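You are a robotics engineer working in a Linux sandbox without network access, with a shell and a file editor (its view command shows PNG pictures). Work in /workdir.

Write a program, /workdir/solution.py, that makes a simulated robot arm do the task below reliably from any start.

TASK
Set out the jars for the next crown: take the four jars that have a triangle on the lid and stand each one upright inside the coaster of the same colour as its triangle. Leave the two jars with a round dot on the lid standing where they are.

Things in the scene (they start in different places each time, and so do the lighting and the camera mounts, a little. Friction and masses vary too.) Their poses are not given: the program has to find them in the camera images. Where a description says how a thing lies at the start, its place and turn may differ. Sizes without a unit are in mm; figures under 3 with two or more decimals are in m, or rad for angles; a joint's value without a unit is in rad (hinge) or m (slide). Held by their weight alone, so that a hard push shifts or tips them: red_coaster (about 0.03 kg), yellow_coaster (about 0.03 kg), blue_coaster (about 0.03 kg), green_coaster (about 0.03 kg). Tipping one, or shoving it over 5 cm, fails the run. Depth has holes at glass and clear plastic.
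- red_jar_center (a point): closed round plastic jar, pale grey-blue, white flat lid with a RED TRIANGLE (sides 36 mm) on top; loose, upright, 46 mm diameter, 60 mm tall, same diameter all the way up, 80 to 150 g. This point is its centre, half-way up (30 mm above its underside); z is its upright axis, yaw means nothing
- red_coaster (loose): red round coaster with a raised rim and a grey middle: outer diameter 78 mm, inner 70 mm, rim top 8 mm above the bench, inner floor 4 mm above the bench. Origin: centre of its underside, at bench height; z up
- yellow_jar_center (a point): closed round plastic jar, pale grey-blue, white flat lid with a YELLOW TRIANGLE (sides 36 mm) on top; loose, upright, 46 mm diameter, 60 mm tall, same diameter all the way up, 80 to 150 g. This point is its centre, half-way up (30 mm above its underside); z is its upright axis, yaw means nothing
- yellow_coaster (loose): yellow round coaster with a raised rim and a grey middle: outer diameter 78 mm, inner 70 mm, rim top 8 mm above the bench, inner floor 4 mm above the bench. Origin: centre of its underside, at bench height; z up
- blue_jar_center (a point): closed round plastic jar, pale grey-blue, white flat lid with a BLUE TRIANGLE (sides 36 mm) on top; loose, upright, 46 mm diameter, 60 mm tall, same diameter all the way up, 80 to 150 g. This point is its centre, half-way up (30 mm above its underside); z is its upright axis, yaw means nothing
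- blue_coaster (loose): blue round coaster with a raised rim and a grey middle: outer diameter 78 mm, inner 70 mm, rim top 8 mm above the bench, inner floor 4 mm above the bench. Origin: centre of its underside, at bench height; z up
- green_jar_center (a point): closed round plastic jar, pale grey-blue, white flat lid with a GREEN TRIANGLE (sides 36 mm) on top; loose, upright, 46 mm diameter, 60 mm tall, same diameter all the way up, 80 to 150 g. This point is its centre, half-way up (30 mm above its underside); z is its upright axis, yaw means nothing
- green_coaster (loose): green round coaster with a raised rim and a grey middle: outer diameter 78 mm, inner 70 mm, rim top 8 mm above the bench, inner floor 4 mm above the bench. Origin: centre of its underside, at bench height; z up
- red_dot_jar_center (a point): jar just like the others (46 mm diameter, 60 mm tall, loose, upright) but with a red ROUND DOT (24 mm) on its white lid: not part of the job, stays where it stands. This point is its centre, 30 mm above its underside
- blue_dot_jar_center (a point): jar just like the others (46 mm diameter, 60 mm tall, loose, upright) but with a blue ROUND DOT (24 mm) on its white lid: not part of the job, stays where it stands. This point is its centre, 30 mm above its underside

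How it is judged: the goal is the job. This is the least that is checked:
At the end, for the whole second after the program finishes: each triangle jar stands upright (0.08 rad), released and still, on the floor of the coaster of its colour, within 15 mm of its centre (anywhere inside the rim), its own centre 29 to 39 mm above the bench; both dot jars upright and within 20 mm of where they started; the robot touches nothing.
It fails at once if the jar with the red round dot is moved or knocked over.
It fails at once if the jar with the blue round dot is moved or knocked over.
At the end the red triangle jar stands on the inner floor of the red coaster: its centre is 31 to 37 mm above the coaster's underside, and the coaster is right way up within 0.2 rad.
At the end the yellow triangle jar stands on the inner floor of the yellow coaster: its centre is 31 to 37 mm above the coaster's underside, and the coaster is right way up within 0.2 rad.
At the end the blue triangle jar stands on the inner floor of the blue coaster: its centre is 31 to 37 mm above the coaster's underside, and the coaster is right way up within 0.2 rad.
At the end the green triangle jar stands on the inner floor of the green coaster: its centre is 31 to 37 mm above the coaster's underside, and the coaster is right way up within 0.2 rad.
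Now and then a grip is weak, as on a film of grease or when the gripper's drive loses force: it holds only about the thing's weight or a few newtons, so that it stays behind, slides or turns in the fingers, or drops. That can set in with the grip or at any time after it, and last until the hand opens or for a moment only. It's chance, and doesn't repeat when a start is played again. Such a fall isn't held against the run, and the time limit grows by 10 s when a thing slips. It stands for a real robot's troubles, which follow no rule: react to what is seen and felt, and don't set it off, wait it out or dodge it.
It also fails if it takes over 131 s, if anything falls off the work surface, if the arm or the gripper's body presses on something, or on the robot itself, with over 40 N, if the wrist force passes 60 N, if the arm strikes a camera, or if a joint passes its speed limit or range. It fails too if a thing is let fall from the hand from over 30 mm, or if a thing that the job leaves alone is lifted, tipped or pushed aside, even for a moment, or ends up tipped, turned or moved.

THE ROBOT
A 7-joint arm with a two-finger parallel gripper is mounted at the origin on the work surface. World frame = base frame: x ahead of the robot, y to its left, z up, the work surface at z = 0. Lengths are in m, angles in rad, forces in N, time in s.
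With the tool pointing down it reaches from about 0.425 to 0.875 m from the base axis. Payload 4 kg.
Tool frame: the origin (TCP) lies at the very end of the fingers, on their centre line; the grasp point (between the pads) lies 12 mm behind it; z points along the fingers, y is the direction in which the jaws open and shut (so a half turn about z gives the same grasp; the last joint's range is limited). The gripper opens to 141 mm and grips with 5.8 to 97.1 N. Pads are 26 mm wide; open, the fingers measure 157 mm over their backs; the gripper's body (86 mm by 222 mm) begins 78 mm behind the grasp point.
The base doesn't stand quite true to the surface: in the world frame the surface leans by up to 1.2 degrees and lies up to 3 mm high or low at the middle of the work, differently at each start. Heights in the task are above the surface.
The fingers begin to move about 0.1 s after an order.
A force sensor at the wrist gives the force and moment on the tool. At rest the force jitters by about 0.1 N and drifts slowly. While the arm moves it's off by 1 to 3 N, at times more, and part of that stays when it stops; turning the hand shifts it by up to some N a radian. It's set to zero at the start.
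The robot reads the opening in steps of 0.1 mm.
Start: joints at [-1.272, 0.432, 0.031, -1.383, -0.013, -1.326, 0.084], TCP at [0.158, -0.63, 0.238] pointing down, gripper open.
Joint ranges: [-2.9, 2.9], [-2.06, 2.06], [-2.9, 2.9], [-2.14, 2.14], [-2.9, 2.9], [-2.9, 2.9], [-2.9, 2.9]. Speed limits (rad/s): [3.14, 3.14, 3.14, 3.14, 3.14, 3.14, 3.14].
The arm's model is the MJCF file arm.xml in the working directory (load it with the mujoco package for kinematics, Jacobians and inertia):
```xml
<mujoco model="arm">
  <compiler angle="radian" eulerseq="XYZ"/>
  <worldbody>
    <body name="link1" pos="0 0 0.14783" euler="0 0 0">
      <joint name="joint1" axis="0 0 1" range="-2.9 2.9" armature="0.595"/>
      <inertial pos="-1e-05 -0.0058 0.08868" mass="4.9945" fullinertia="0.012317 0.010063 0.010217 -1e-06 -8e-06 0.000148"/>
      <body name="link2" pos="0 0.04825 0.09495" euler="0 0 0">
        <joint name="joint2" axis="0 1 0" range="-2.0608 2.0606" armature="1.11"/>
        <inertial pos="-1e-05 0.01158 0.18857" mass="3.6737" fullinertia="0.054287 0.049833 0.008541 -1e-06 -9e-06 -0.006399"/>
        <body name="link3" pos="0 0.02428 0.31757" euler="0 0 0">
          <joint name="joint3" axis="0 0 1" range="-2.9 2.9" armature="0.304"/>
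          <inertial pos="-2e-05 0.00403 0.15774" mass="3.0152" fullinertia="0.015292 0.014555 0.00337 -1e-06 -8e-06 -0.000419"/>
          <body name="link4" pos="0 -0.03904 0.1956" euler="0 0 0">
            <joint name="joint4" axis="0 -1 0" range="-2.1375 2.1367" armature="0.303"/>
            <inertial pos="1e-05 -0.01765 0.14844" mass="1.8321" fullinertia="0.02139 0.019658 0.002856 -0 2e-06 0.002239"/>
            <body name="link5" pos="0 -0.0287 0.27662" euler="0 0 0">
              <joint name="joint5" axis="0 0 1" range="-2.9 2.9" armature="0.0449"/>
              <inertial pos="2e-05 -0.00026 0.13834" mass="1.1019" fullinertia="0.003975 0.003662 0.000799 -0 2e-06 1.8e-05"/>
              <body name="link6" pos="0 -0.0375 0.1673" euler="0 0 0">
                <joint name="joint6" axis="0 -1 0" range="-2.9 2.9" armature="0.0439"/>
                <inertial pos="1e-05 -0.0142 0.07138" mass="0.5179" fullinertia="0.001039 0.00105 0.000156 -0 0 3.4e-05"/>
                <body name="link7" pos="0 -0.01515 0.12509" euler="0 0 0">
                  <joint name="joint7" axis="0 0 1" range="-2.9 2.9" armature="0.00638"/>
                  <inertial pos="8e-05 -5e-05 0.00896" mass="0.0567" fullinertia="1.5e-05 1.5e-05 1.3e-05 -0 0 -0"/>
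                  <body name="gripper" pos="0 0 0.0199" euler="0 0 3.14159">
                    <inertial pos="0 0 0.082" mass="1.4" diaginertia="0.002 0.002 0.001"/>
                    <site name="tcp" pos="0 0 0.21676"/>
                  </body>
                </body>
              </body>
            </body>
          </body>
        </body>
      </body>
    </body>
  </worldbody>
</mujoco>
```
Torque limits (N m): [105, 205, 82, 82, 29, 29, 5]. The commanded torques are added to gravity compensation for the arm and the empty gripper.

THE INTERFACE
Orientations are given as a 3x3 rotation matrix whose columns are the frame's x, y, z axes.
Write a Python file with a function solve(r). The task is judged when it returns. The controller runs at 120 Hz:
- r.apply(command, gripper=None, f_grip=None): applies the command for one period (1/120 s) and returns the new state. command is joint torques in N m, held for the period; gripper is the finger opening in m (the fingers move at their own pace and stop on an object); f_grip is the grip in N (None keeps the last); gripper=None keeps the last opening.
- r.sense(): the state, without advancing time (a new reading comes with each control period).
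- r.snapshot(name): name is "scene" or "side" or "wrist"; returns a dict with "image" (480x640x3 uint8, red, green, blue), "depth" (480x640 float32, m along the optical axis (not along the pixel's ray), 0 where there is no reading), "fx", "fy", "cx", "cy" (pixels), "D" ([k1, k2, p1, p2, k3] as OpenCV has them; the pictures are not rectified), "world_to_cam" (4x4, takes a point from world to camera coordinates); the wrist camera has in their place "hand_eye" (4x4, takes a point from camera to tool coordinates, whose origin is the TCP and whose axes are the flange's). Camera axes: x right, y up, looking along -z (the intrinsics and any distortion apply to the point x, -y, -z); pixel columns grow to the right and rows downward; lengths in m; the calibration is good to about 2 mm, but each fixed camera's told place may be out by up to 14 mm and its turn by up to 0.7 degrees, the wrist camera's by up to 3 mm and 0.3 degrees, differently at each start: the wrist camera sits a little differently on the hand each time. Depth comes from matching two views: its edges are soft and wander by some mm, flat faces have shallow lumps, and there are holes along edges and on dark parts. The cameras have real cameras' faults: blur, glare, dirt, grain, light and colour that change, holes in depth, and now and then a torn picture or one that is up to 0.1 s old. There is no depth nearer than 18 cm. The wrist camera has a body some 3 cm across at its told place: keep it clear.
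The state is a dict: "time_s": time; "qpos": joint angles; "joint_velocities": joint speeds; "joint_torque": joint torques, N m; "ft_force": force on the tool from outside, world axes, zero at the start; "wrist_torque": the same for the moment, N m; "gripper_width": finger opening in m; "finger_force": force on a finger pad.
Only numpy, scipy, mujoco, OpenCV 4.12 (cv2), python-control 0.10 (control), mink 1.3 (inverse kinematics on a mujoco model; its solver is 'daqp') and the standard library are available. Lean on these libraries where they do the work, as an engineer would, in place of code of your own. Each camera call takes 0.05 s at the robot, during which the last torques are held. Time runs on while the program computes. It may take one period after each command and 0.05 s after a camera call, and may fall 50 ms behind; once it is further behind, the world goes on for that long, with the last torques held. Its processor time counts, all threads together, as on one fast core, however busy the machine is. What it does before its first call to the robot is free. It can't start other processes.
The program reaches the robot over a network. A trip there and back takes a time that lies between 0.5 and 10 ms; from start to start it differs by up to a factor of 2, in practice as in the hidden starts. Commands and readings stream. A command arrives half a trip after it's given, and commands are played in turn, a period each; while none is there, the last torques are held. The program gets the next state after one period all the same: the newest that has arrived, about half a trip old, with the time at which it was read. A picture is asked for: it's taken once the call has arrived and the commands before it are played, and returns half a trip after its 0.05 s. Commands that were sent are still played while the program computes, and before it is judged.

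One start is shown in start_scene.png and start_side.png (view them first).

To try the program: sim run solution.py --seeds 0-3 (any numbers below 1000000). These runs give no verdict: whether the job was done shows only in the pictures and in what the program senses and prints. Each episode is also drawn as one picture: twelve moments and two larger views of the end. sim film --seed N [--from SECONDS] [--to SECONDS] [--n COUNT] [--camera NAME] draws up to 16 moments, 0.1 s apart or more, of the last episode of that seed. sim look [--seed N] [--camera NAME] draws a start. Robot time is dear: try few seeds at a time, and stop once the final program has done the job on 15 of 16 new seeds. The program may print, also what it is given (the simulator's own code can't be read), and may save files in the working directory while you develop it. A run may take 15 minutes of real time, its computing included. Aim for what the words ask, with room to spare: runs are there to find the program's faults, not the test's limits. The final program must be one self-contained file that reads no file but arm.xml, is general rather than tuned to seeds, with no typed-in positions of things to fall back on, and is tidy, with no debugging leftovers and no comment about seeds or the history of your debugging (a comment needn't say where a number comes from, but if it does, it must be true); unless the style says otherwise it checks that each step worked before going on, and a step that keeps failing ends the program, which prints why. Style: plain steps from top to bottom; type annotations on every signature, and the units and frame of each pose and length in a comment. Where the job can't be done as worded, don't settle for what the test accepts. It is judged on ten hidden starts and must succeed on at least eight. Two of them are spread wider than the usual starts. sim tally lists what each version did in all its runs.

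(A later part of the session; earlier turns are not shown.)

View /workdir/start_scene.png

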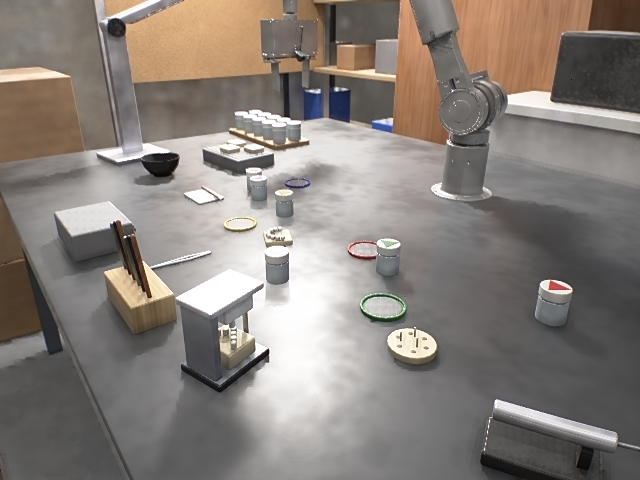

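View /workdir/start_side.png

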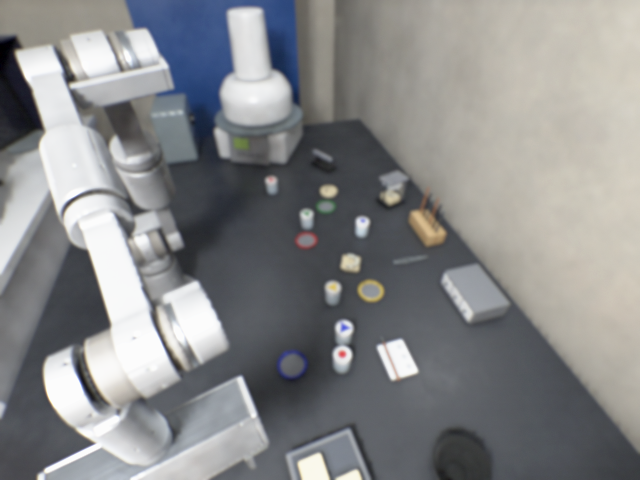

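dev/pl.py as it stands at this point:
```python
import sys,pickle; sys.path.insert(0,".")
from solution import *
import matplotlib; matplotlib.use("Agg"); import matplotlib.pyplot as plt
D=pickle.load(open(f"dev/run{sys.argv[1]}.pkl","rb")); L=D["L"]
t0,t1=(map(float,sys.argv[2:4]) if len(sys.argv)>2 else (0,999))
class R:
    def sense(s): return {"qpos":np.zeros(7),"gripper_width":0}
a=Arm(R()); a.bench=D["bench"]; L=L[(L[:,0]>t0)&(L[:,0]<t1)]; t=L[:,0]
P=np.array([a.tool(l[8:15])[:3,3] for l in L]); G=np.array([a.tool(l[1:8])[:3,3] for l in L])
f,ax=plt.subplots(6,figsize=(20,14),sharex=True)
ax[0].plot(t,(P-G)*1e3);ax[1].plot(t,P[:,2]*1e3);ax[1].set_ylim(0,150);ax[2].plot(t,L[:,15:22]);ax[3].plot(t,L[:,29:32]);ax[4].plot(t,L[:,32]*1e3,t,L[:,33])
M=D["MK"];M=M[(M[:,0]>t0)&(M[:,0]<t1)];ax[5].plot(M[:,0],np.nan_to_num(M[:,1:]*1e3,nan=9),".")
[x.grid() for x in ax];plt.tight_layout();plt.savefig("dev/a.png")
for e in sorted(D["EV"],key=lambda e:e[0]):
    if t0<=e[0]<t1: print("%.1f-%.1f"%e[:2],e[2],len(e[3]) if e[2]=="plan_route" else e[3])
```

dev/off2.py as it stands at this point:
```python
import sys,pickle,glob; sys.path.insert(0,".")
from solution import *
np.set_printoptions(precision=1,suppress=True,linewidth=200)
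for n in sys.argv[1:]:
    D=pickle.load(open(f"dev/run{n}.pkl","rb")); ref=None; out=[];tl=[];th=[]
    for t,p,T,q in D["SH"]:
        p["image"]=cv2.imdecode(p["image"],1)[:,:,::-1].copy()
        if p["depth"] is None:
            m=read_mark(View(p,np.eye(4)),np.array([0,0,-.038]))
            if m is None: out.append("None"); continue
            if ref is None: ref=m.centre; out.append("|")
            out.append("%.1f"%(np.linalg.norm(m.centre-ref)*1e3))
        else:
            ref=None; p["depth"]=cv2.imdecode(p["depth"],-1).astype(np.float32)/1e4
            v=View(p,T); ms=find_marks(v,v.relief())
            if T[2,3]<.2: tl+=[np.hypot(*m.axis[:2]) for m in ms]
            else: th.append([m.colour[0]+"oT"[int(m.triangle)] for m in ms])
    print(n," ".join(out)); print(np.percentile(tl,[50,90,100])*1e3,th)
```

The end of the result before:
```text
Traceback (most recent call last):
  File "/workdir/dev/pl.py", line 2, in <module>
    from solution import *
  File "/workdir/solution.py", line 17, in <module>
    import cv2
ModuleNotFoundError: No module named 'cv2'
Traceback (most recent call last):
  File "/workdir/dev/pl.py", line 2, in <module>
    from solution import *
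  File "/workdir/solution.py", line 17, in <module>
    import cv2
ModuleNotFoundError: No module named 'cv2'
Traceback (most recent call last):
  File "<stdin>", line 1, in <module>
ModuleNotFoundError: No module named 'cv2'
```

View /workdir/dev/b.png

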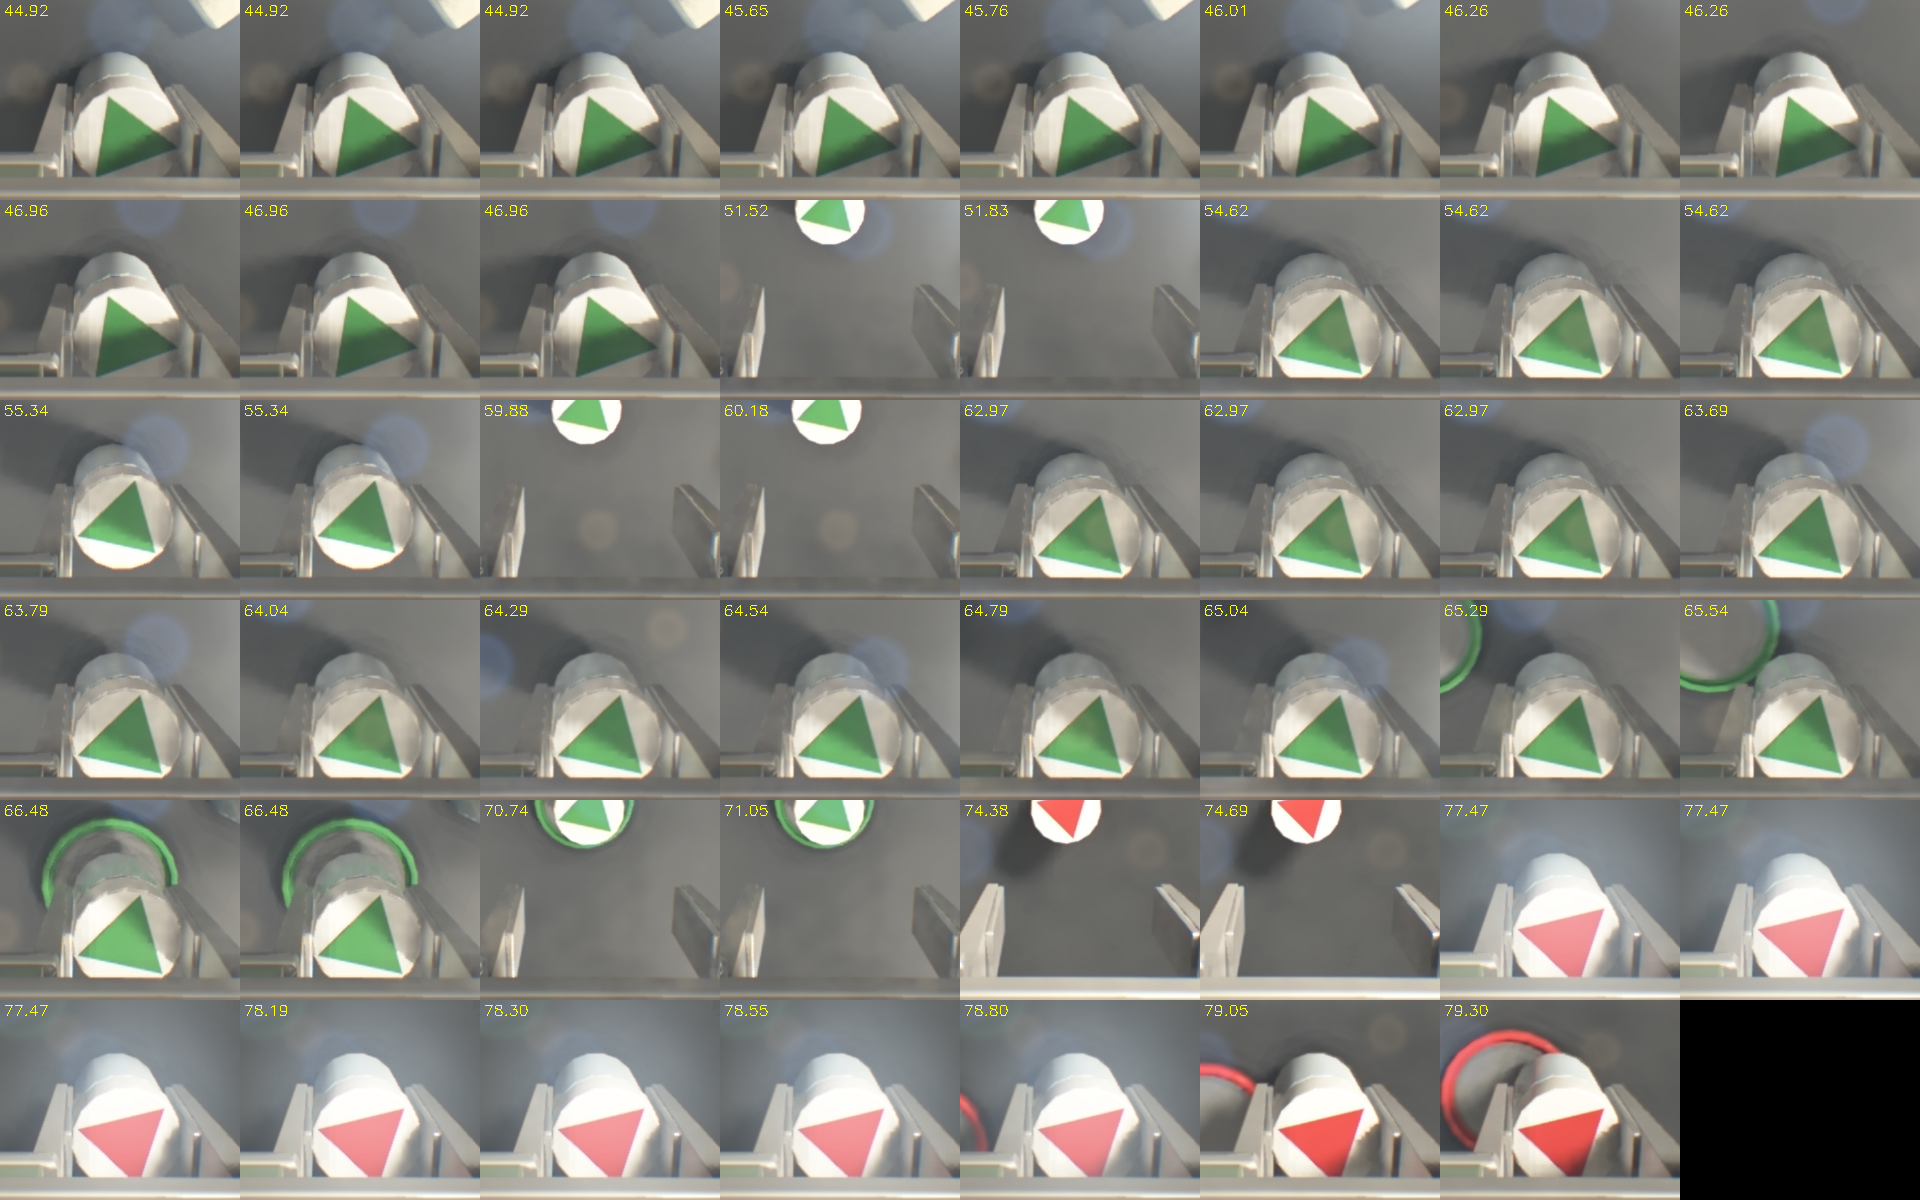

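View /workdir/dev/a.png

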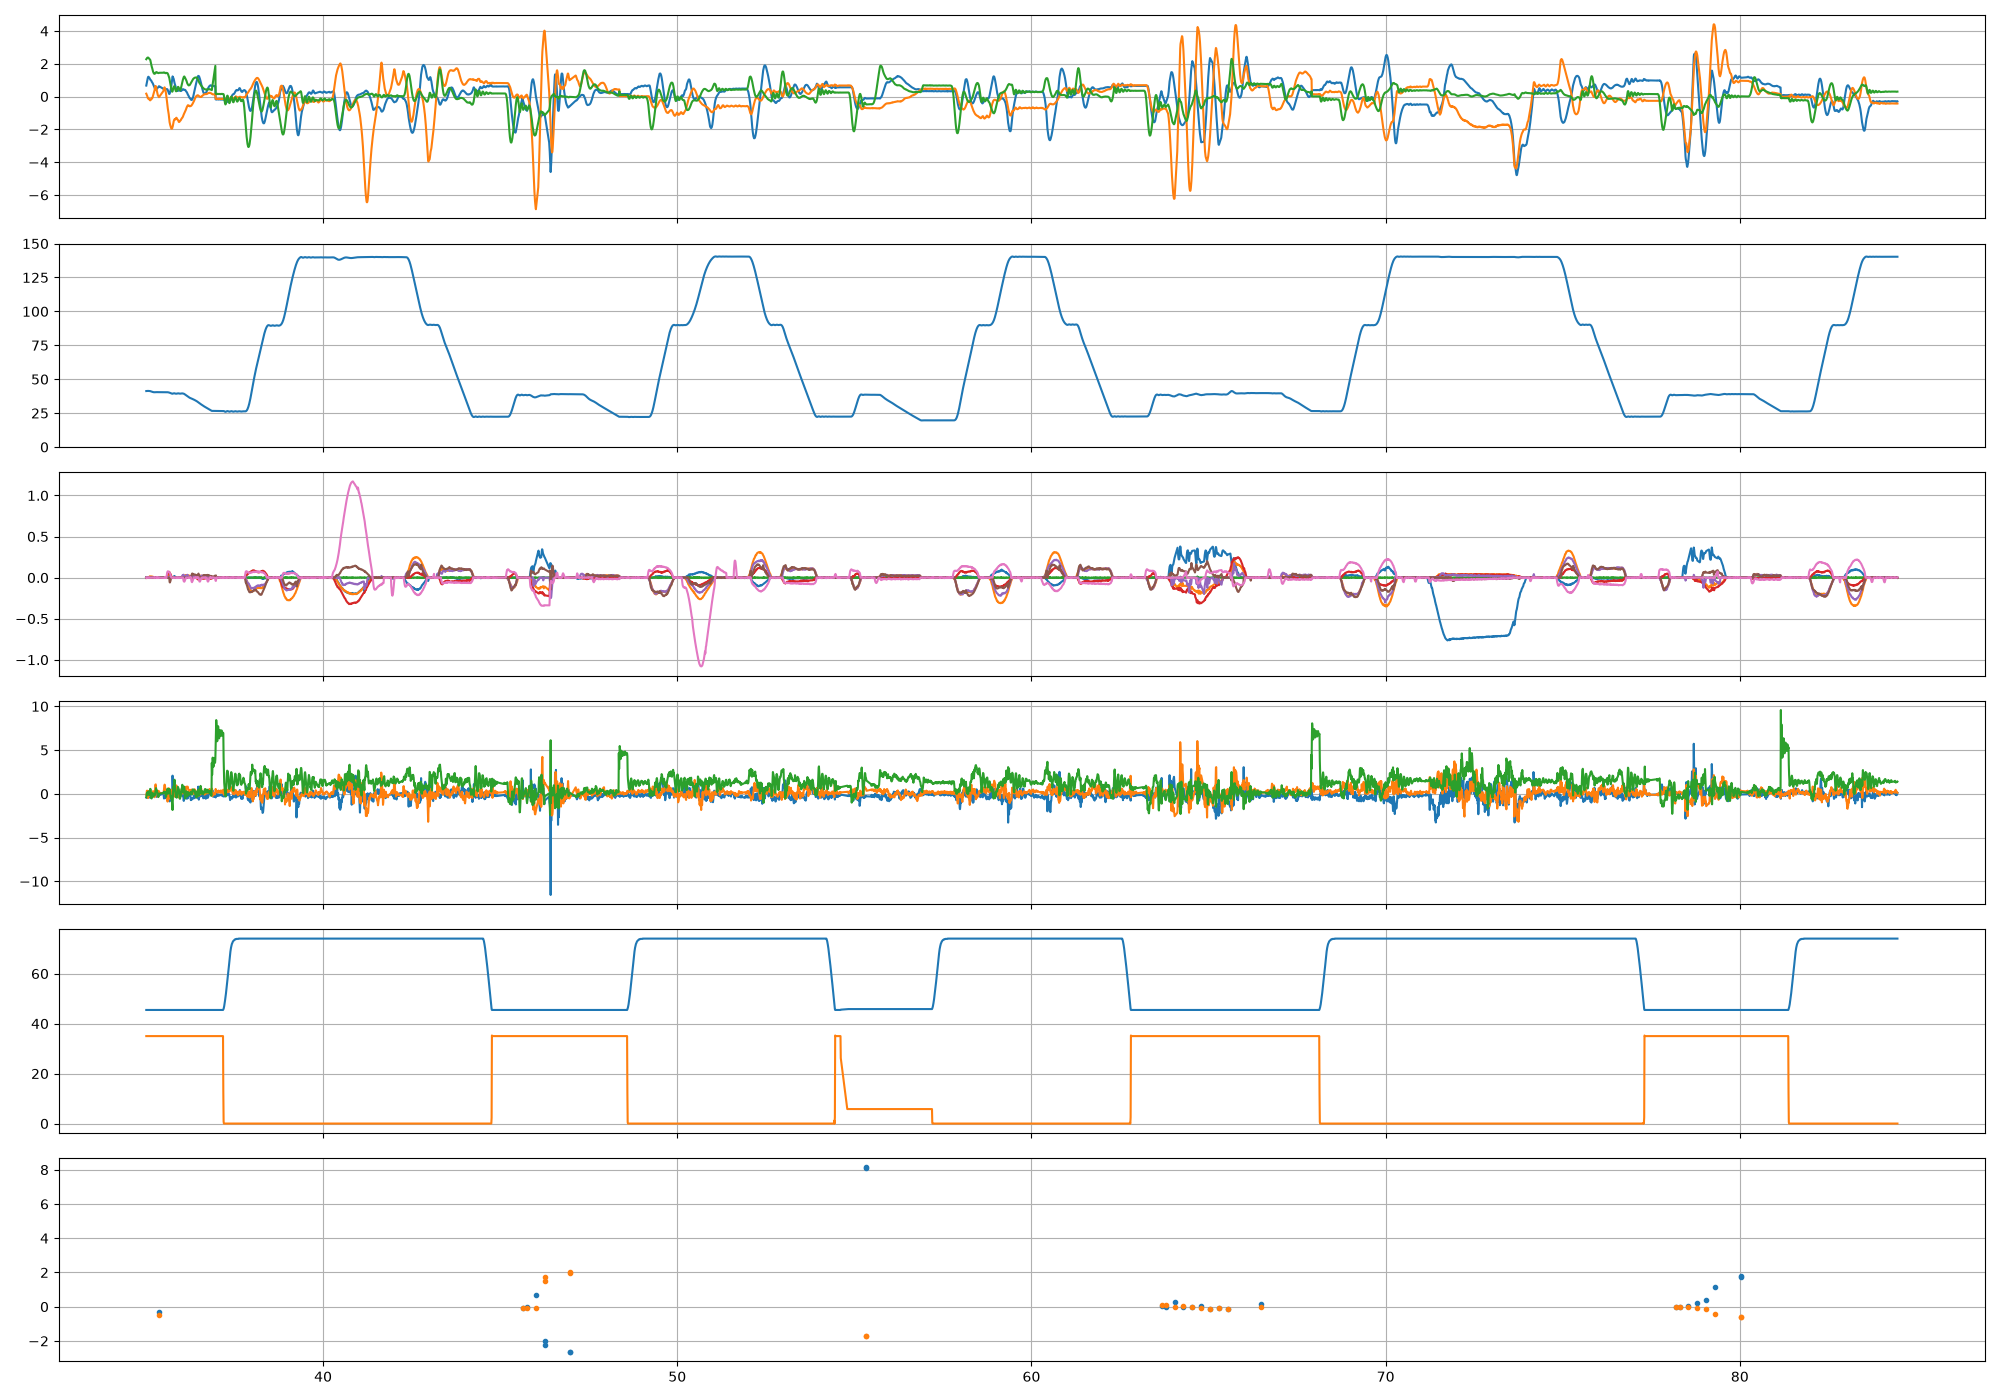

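```bash
cd /workdir && export PYTHONPATH=$PYTHONPATH:.:dev; python dev/pl.py 3 | grep -E "inspect|lower|coaster"; python dev/pl.py 2 | grep -E "inspect|lower|coaster"; python - <<'E'
import pickle,cv2,numpy as np
rows=[]
for n,ts in((3,(21.7,43.48,69.49,96.87)),(2,(18.64,45.2,60.33,73.45))):
    D=pickle.load(open(f"dev/run{n}.pkl","rb"))
    for t0 in ts:
        ims=[]
        for t,p,T,q in D["SH"]:
            if t>t0-.2 and len(ims)<8:
                im=cv2.imdecode(p["image"],1); im=(im[190:390,240:480] if T[2,3]<.1 else im[100:300,240:480]).copy(); cv2.putText(im,"%.2f"%t,(3,15),0,.5,(0,255,255)); ims.append(im)
        ims+=[ims[0]*0]*(8-len(ims)); rows.append(np.hstack(ims))
cv2.imwrite("dev/b.png",np.vstack(rows))
E
```

```text
11.5-15.0 inspect Mark(centre=array([0.39692735, 0.2648707 , 0.06019039]), colour='blue', triangle=True, axis=array([-0.00337861, -0.00248308,  0.99999051]))
23.1-24.8 lower False
26.4-28.0 inspect Mark(centre=array([ 0.40936151, -0.19058989,  0.06014899]), colour='blue', triangle=True, axis=array([-0.0084281 ,  0.00804467,  0.99992919]))
33.1-0.0 coaster [-0.  -1.4]
33.5-34.6 lower True
36.1-37.7 inspect Mark(centre=array([ 0.46317503, -0.27389528,  0.06414582]), colour='blue', triangle=True, axis=array([-7.02196602e-03,  3.82657829e-05,  9.99974540e-01]))
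37.7-0.0 coaster [-0.4  0.8]
37.7-39.5 inspect Mark(centre=array([ 0.49276092, -0.1167731 ,  0.06025283]), colour='red', triangle=True, axis=array([5.98303319e-04, 5.00455157e-03, 9.99980905e-01]))
44.8-46.5 lower False
48.1-49.6 inspect Mark(centre=array([ 0.49904546, -0.02944167,  0.06027538]), colour='red', triangle=True, axis=array([0.00191536, 0.00194376, 0.99999613]))
49.6-0.0 coaster [-1.5 50.1]
49.6-51.1 inspect Mark(centre=array([ 0.49906744, -0.02948916,  0.06023117]), colour='red', triangle=True, axis=array([-0.00696662,  0.00429576,  0.99996593]))
51.1-0.0 coaster [-0.1 -0.1]
56.1-0.0 coaster [0.8 0. ]
56.4-57.5 lower True
59.0-60.6 inspect Mark(centre=array([0.48848396, 0.03353934, 0.06423651]), colour='red', triangle=True, axis=array([-0.00174793,  0.00244767,  0.99999426]))
60.6-0.0 coaster [-0.8 -0.7]
60.6-63.0 inspect Mark(centre=array([ 0.60293302, -0.08776481,  0.06023067]), colour='yellow', triangle=True, axis=array([-0.00360118,  0.00247661,  0.99998627]))
70.8-72.4 lower False
74.0-75.6 inspect Mark(centre=array([0.63228729, 0.11136078, 0.06415651]), colour='yellow', triangle=True, axis=array([ 0.25576383, -0.02096161,  0.96650441]))
75.6-0.0 coaster [-4.   0.2]
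75.6-77.3 inspect Mark(centre=array([0.63283131, 0.11129069, 0.06429282]), colour='yellow', triangle=True, axis=array([ 0.25523388, -0.02824436,  0.9664583 ]))
77.3-0.0 coaster [-0.4 -0.5]
82.3-0.0 coaster [-1.4 -1.2]
82.6-83.6 lower True
85.2-86.7 inspect Mark(centre=array([0.56810735, 0.11004537, 0.06424238]), colour='yellow', triangle=True, axis=array([-4.24086766e-03,  9.71864153e-04,  9.99989133e-01]))
86.7-0.0 coaster [-0.5 -0. ]
86.7-88.5 inspect Mark(centre=array([0.50667195, 0.23020711, 0.06020092]), colour='green', triangle=True, axis=array([-0.00424958,  0.00442213,  0.99997466]))
98.0-99.6 lower False
101.2-102.8 inspect Mark(centre=array([ 0.57857971, -0.28763303,  0.06418522]), colour='green', triangle=True, axis=array([-0.00120187,  0.00181029,  0.99999599]))
102.8-0.0 coaster [0.6 0.7]
11.5-14.7 inspect Mark(centre=array([0.39383395, 0.35992949, 0.0599418 ]), colour='red', triangle=True, axis=array([-8.36821513e-05, -3.50634662e-03,  9.99992336e-01]))
20.1-21.8 lower False
23.4-25.0 inspect Mark(centre=array([0.42485202, 0.2539705 , 0.06002079]), colour='red', triangle=True, axis=array([-2.52139792e-04,  1.88821520e-03,  9.99996877e-01]))
25.0-0.0 coaster [ 1.7 -6. ]
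30.7-0.0 coaster [-0.5 -2.2]
31.0-32.1 lower True
33.7-35.2 inspect Mark(centre=array([0.4009793 , 0.19476898, 0.06390331]), colour='red', triangle=True, axis=array([-4.25048411e-03, -8.41960079e-04,  9.99987935e-01]))
35.2-0.0 coaster [-0.3 -0.7]
35.2-37.4 inspect Mark(centre=array([0.65179818, 0.24163956, 0.05991753]), colour='blue', triangle=True, axis=array([8.47660655e-04, 5.17902873e-03, 9.99984802e-01]))
46.5-0.0 coaster [-6.4 -3.4]
47.0-48.6 lower False
50.2-51.8 inspect Mark(centre=array([ 0.62045475, -0.29575696,  0.0638925 ]), colour='blue', triangle=True, axis=array([0.00170528, 0.00243129, 0.9999949 ]))
51.8-0.0 coaster [-0.8 -1.1]
51.8-53.8 inspect Mark(centre=array([ 0.68063706, -0.09029438,  0.05990617]), colour='green', triangle=True, axis=array([0.00302577, 0.00400573, 0.99998615]))
61.4-63.1 lower False
64.7-66.3 inspect Mark(centre=array([0.55331006, 0.29945775, 0.06385057]), colour='green', triangle=True, axis=array([0.00708594, 0.00497783, 0.99995628]))
66.3-0.0 coaster [-0.4 -0.3]
66.3-69.1 inspect Mark(centre=array([ 0.38809354, -0.19768331,  0.05995464]), colour='yellow', triangle=True, axis=array([0.00175566, 0.00198401, 0.99998333]))
74.5-76.2 lower False
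77.8-79.4 inspect Mark(centre=array([ 0.462919  , -0.26624651,  0.06601363]), colour='yellow', triangle=True, axis=array([ 0.10243344, -0.0394996 ,  0.99395395]))
79.4-0.0 coaster [-1.1  2.2]
79.4-80.8 inspect Mark(centre=array([ 0.4628279, -0.2661822,  0.0659942]), colour='yellow', triangle=True, axis=array([ 0.10140255, -0.03564436,  0.99420086]))
80.8-0.0 coaster [0.2 0.1]
85.3-0.0 coaster [ 0.6 -0. ]
85.6-86.7 lower True
88.3-89.9 inspect Mark(centre=array([ 0.47314636, -0.26874536,  0.06388495]), colour='yellow', triangle=True, axis=array([0.0020054 , 0.00214739, 0.99999476]))
89.9-0.0 coaster [-0.5 -0.4]
```

View /workdir/dev/b.png

View /workdir/dev/a.png

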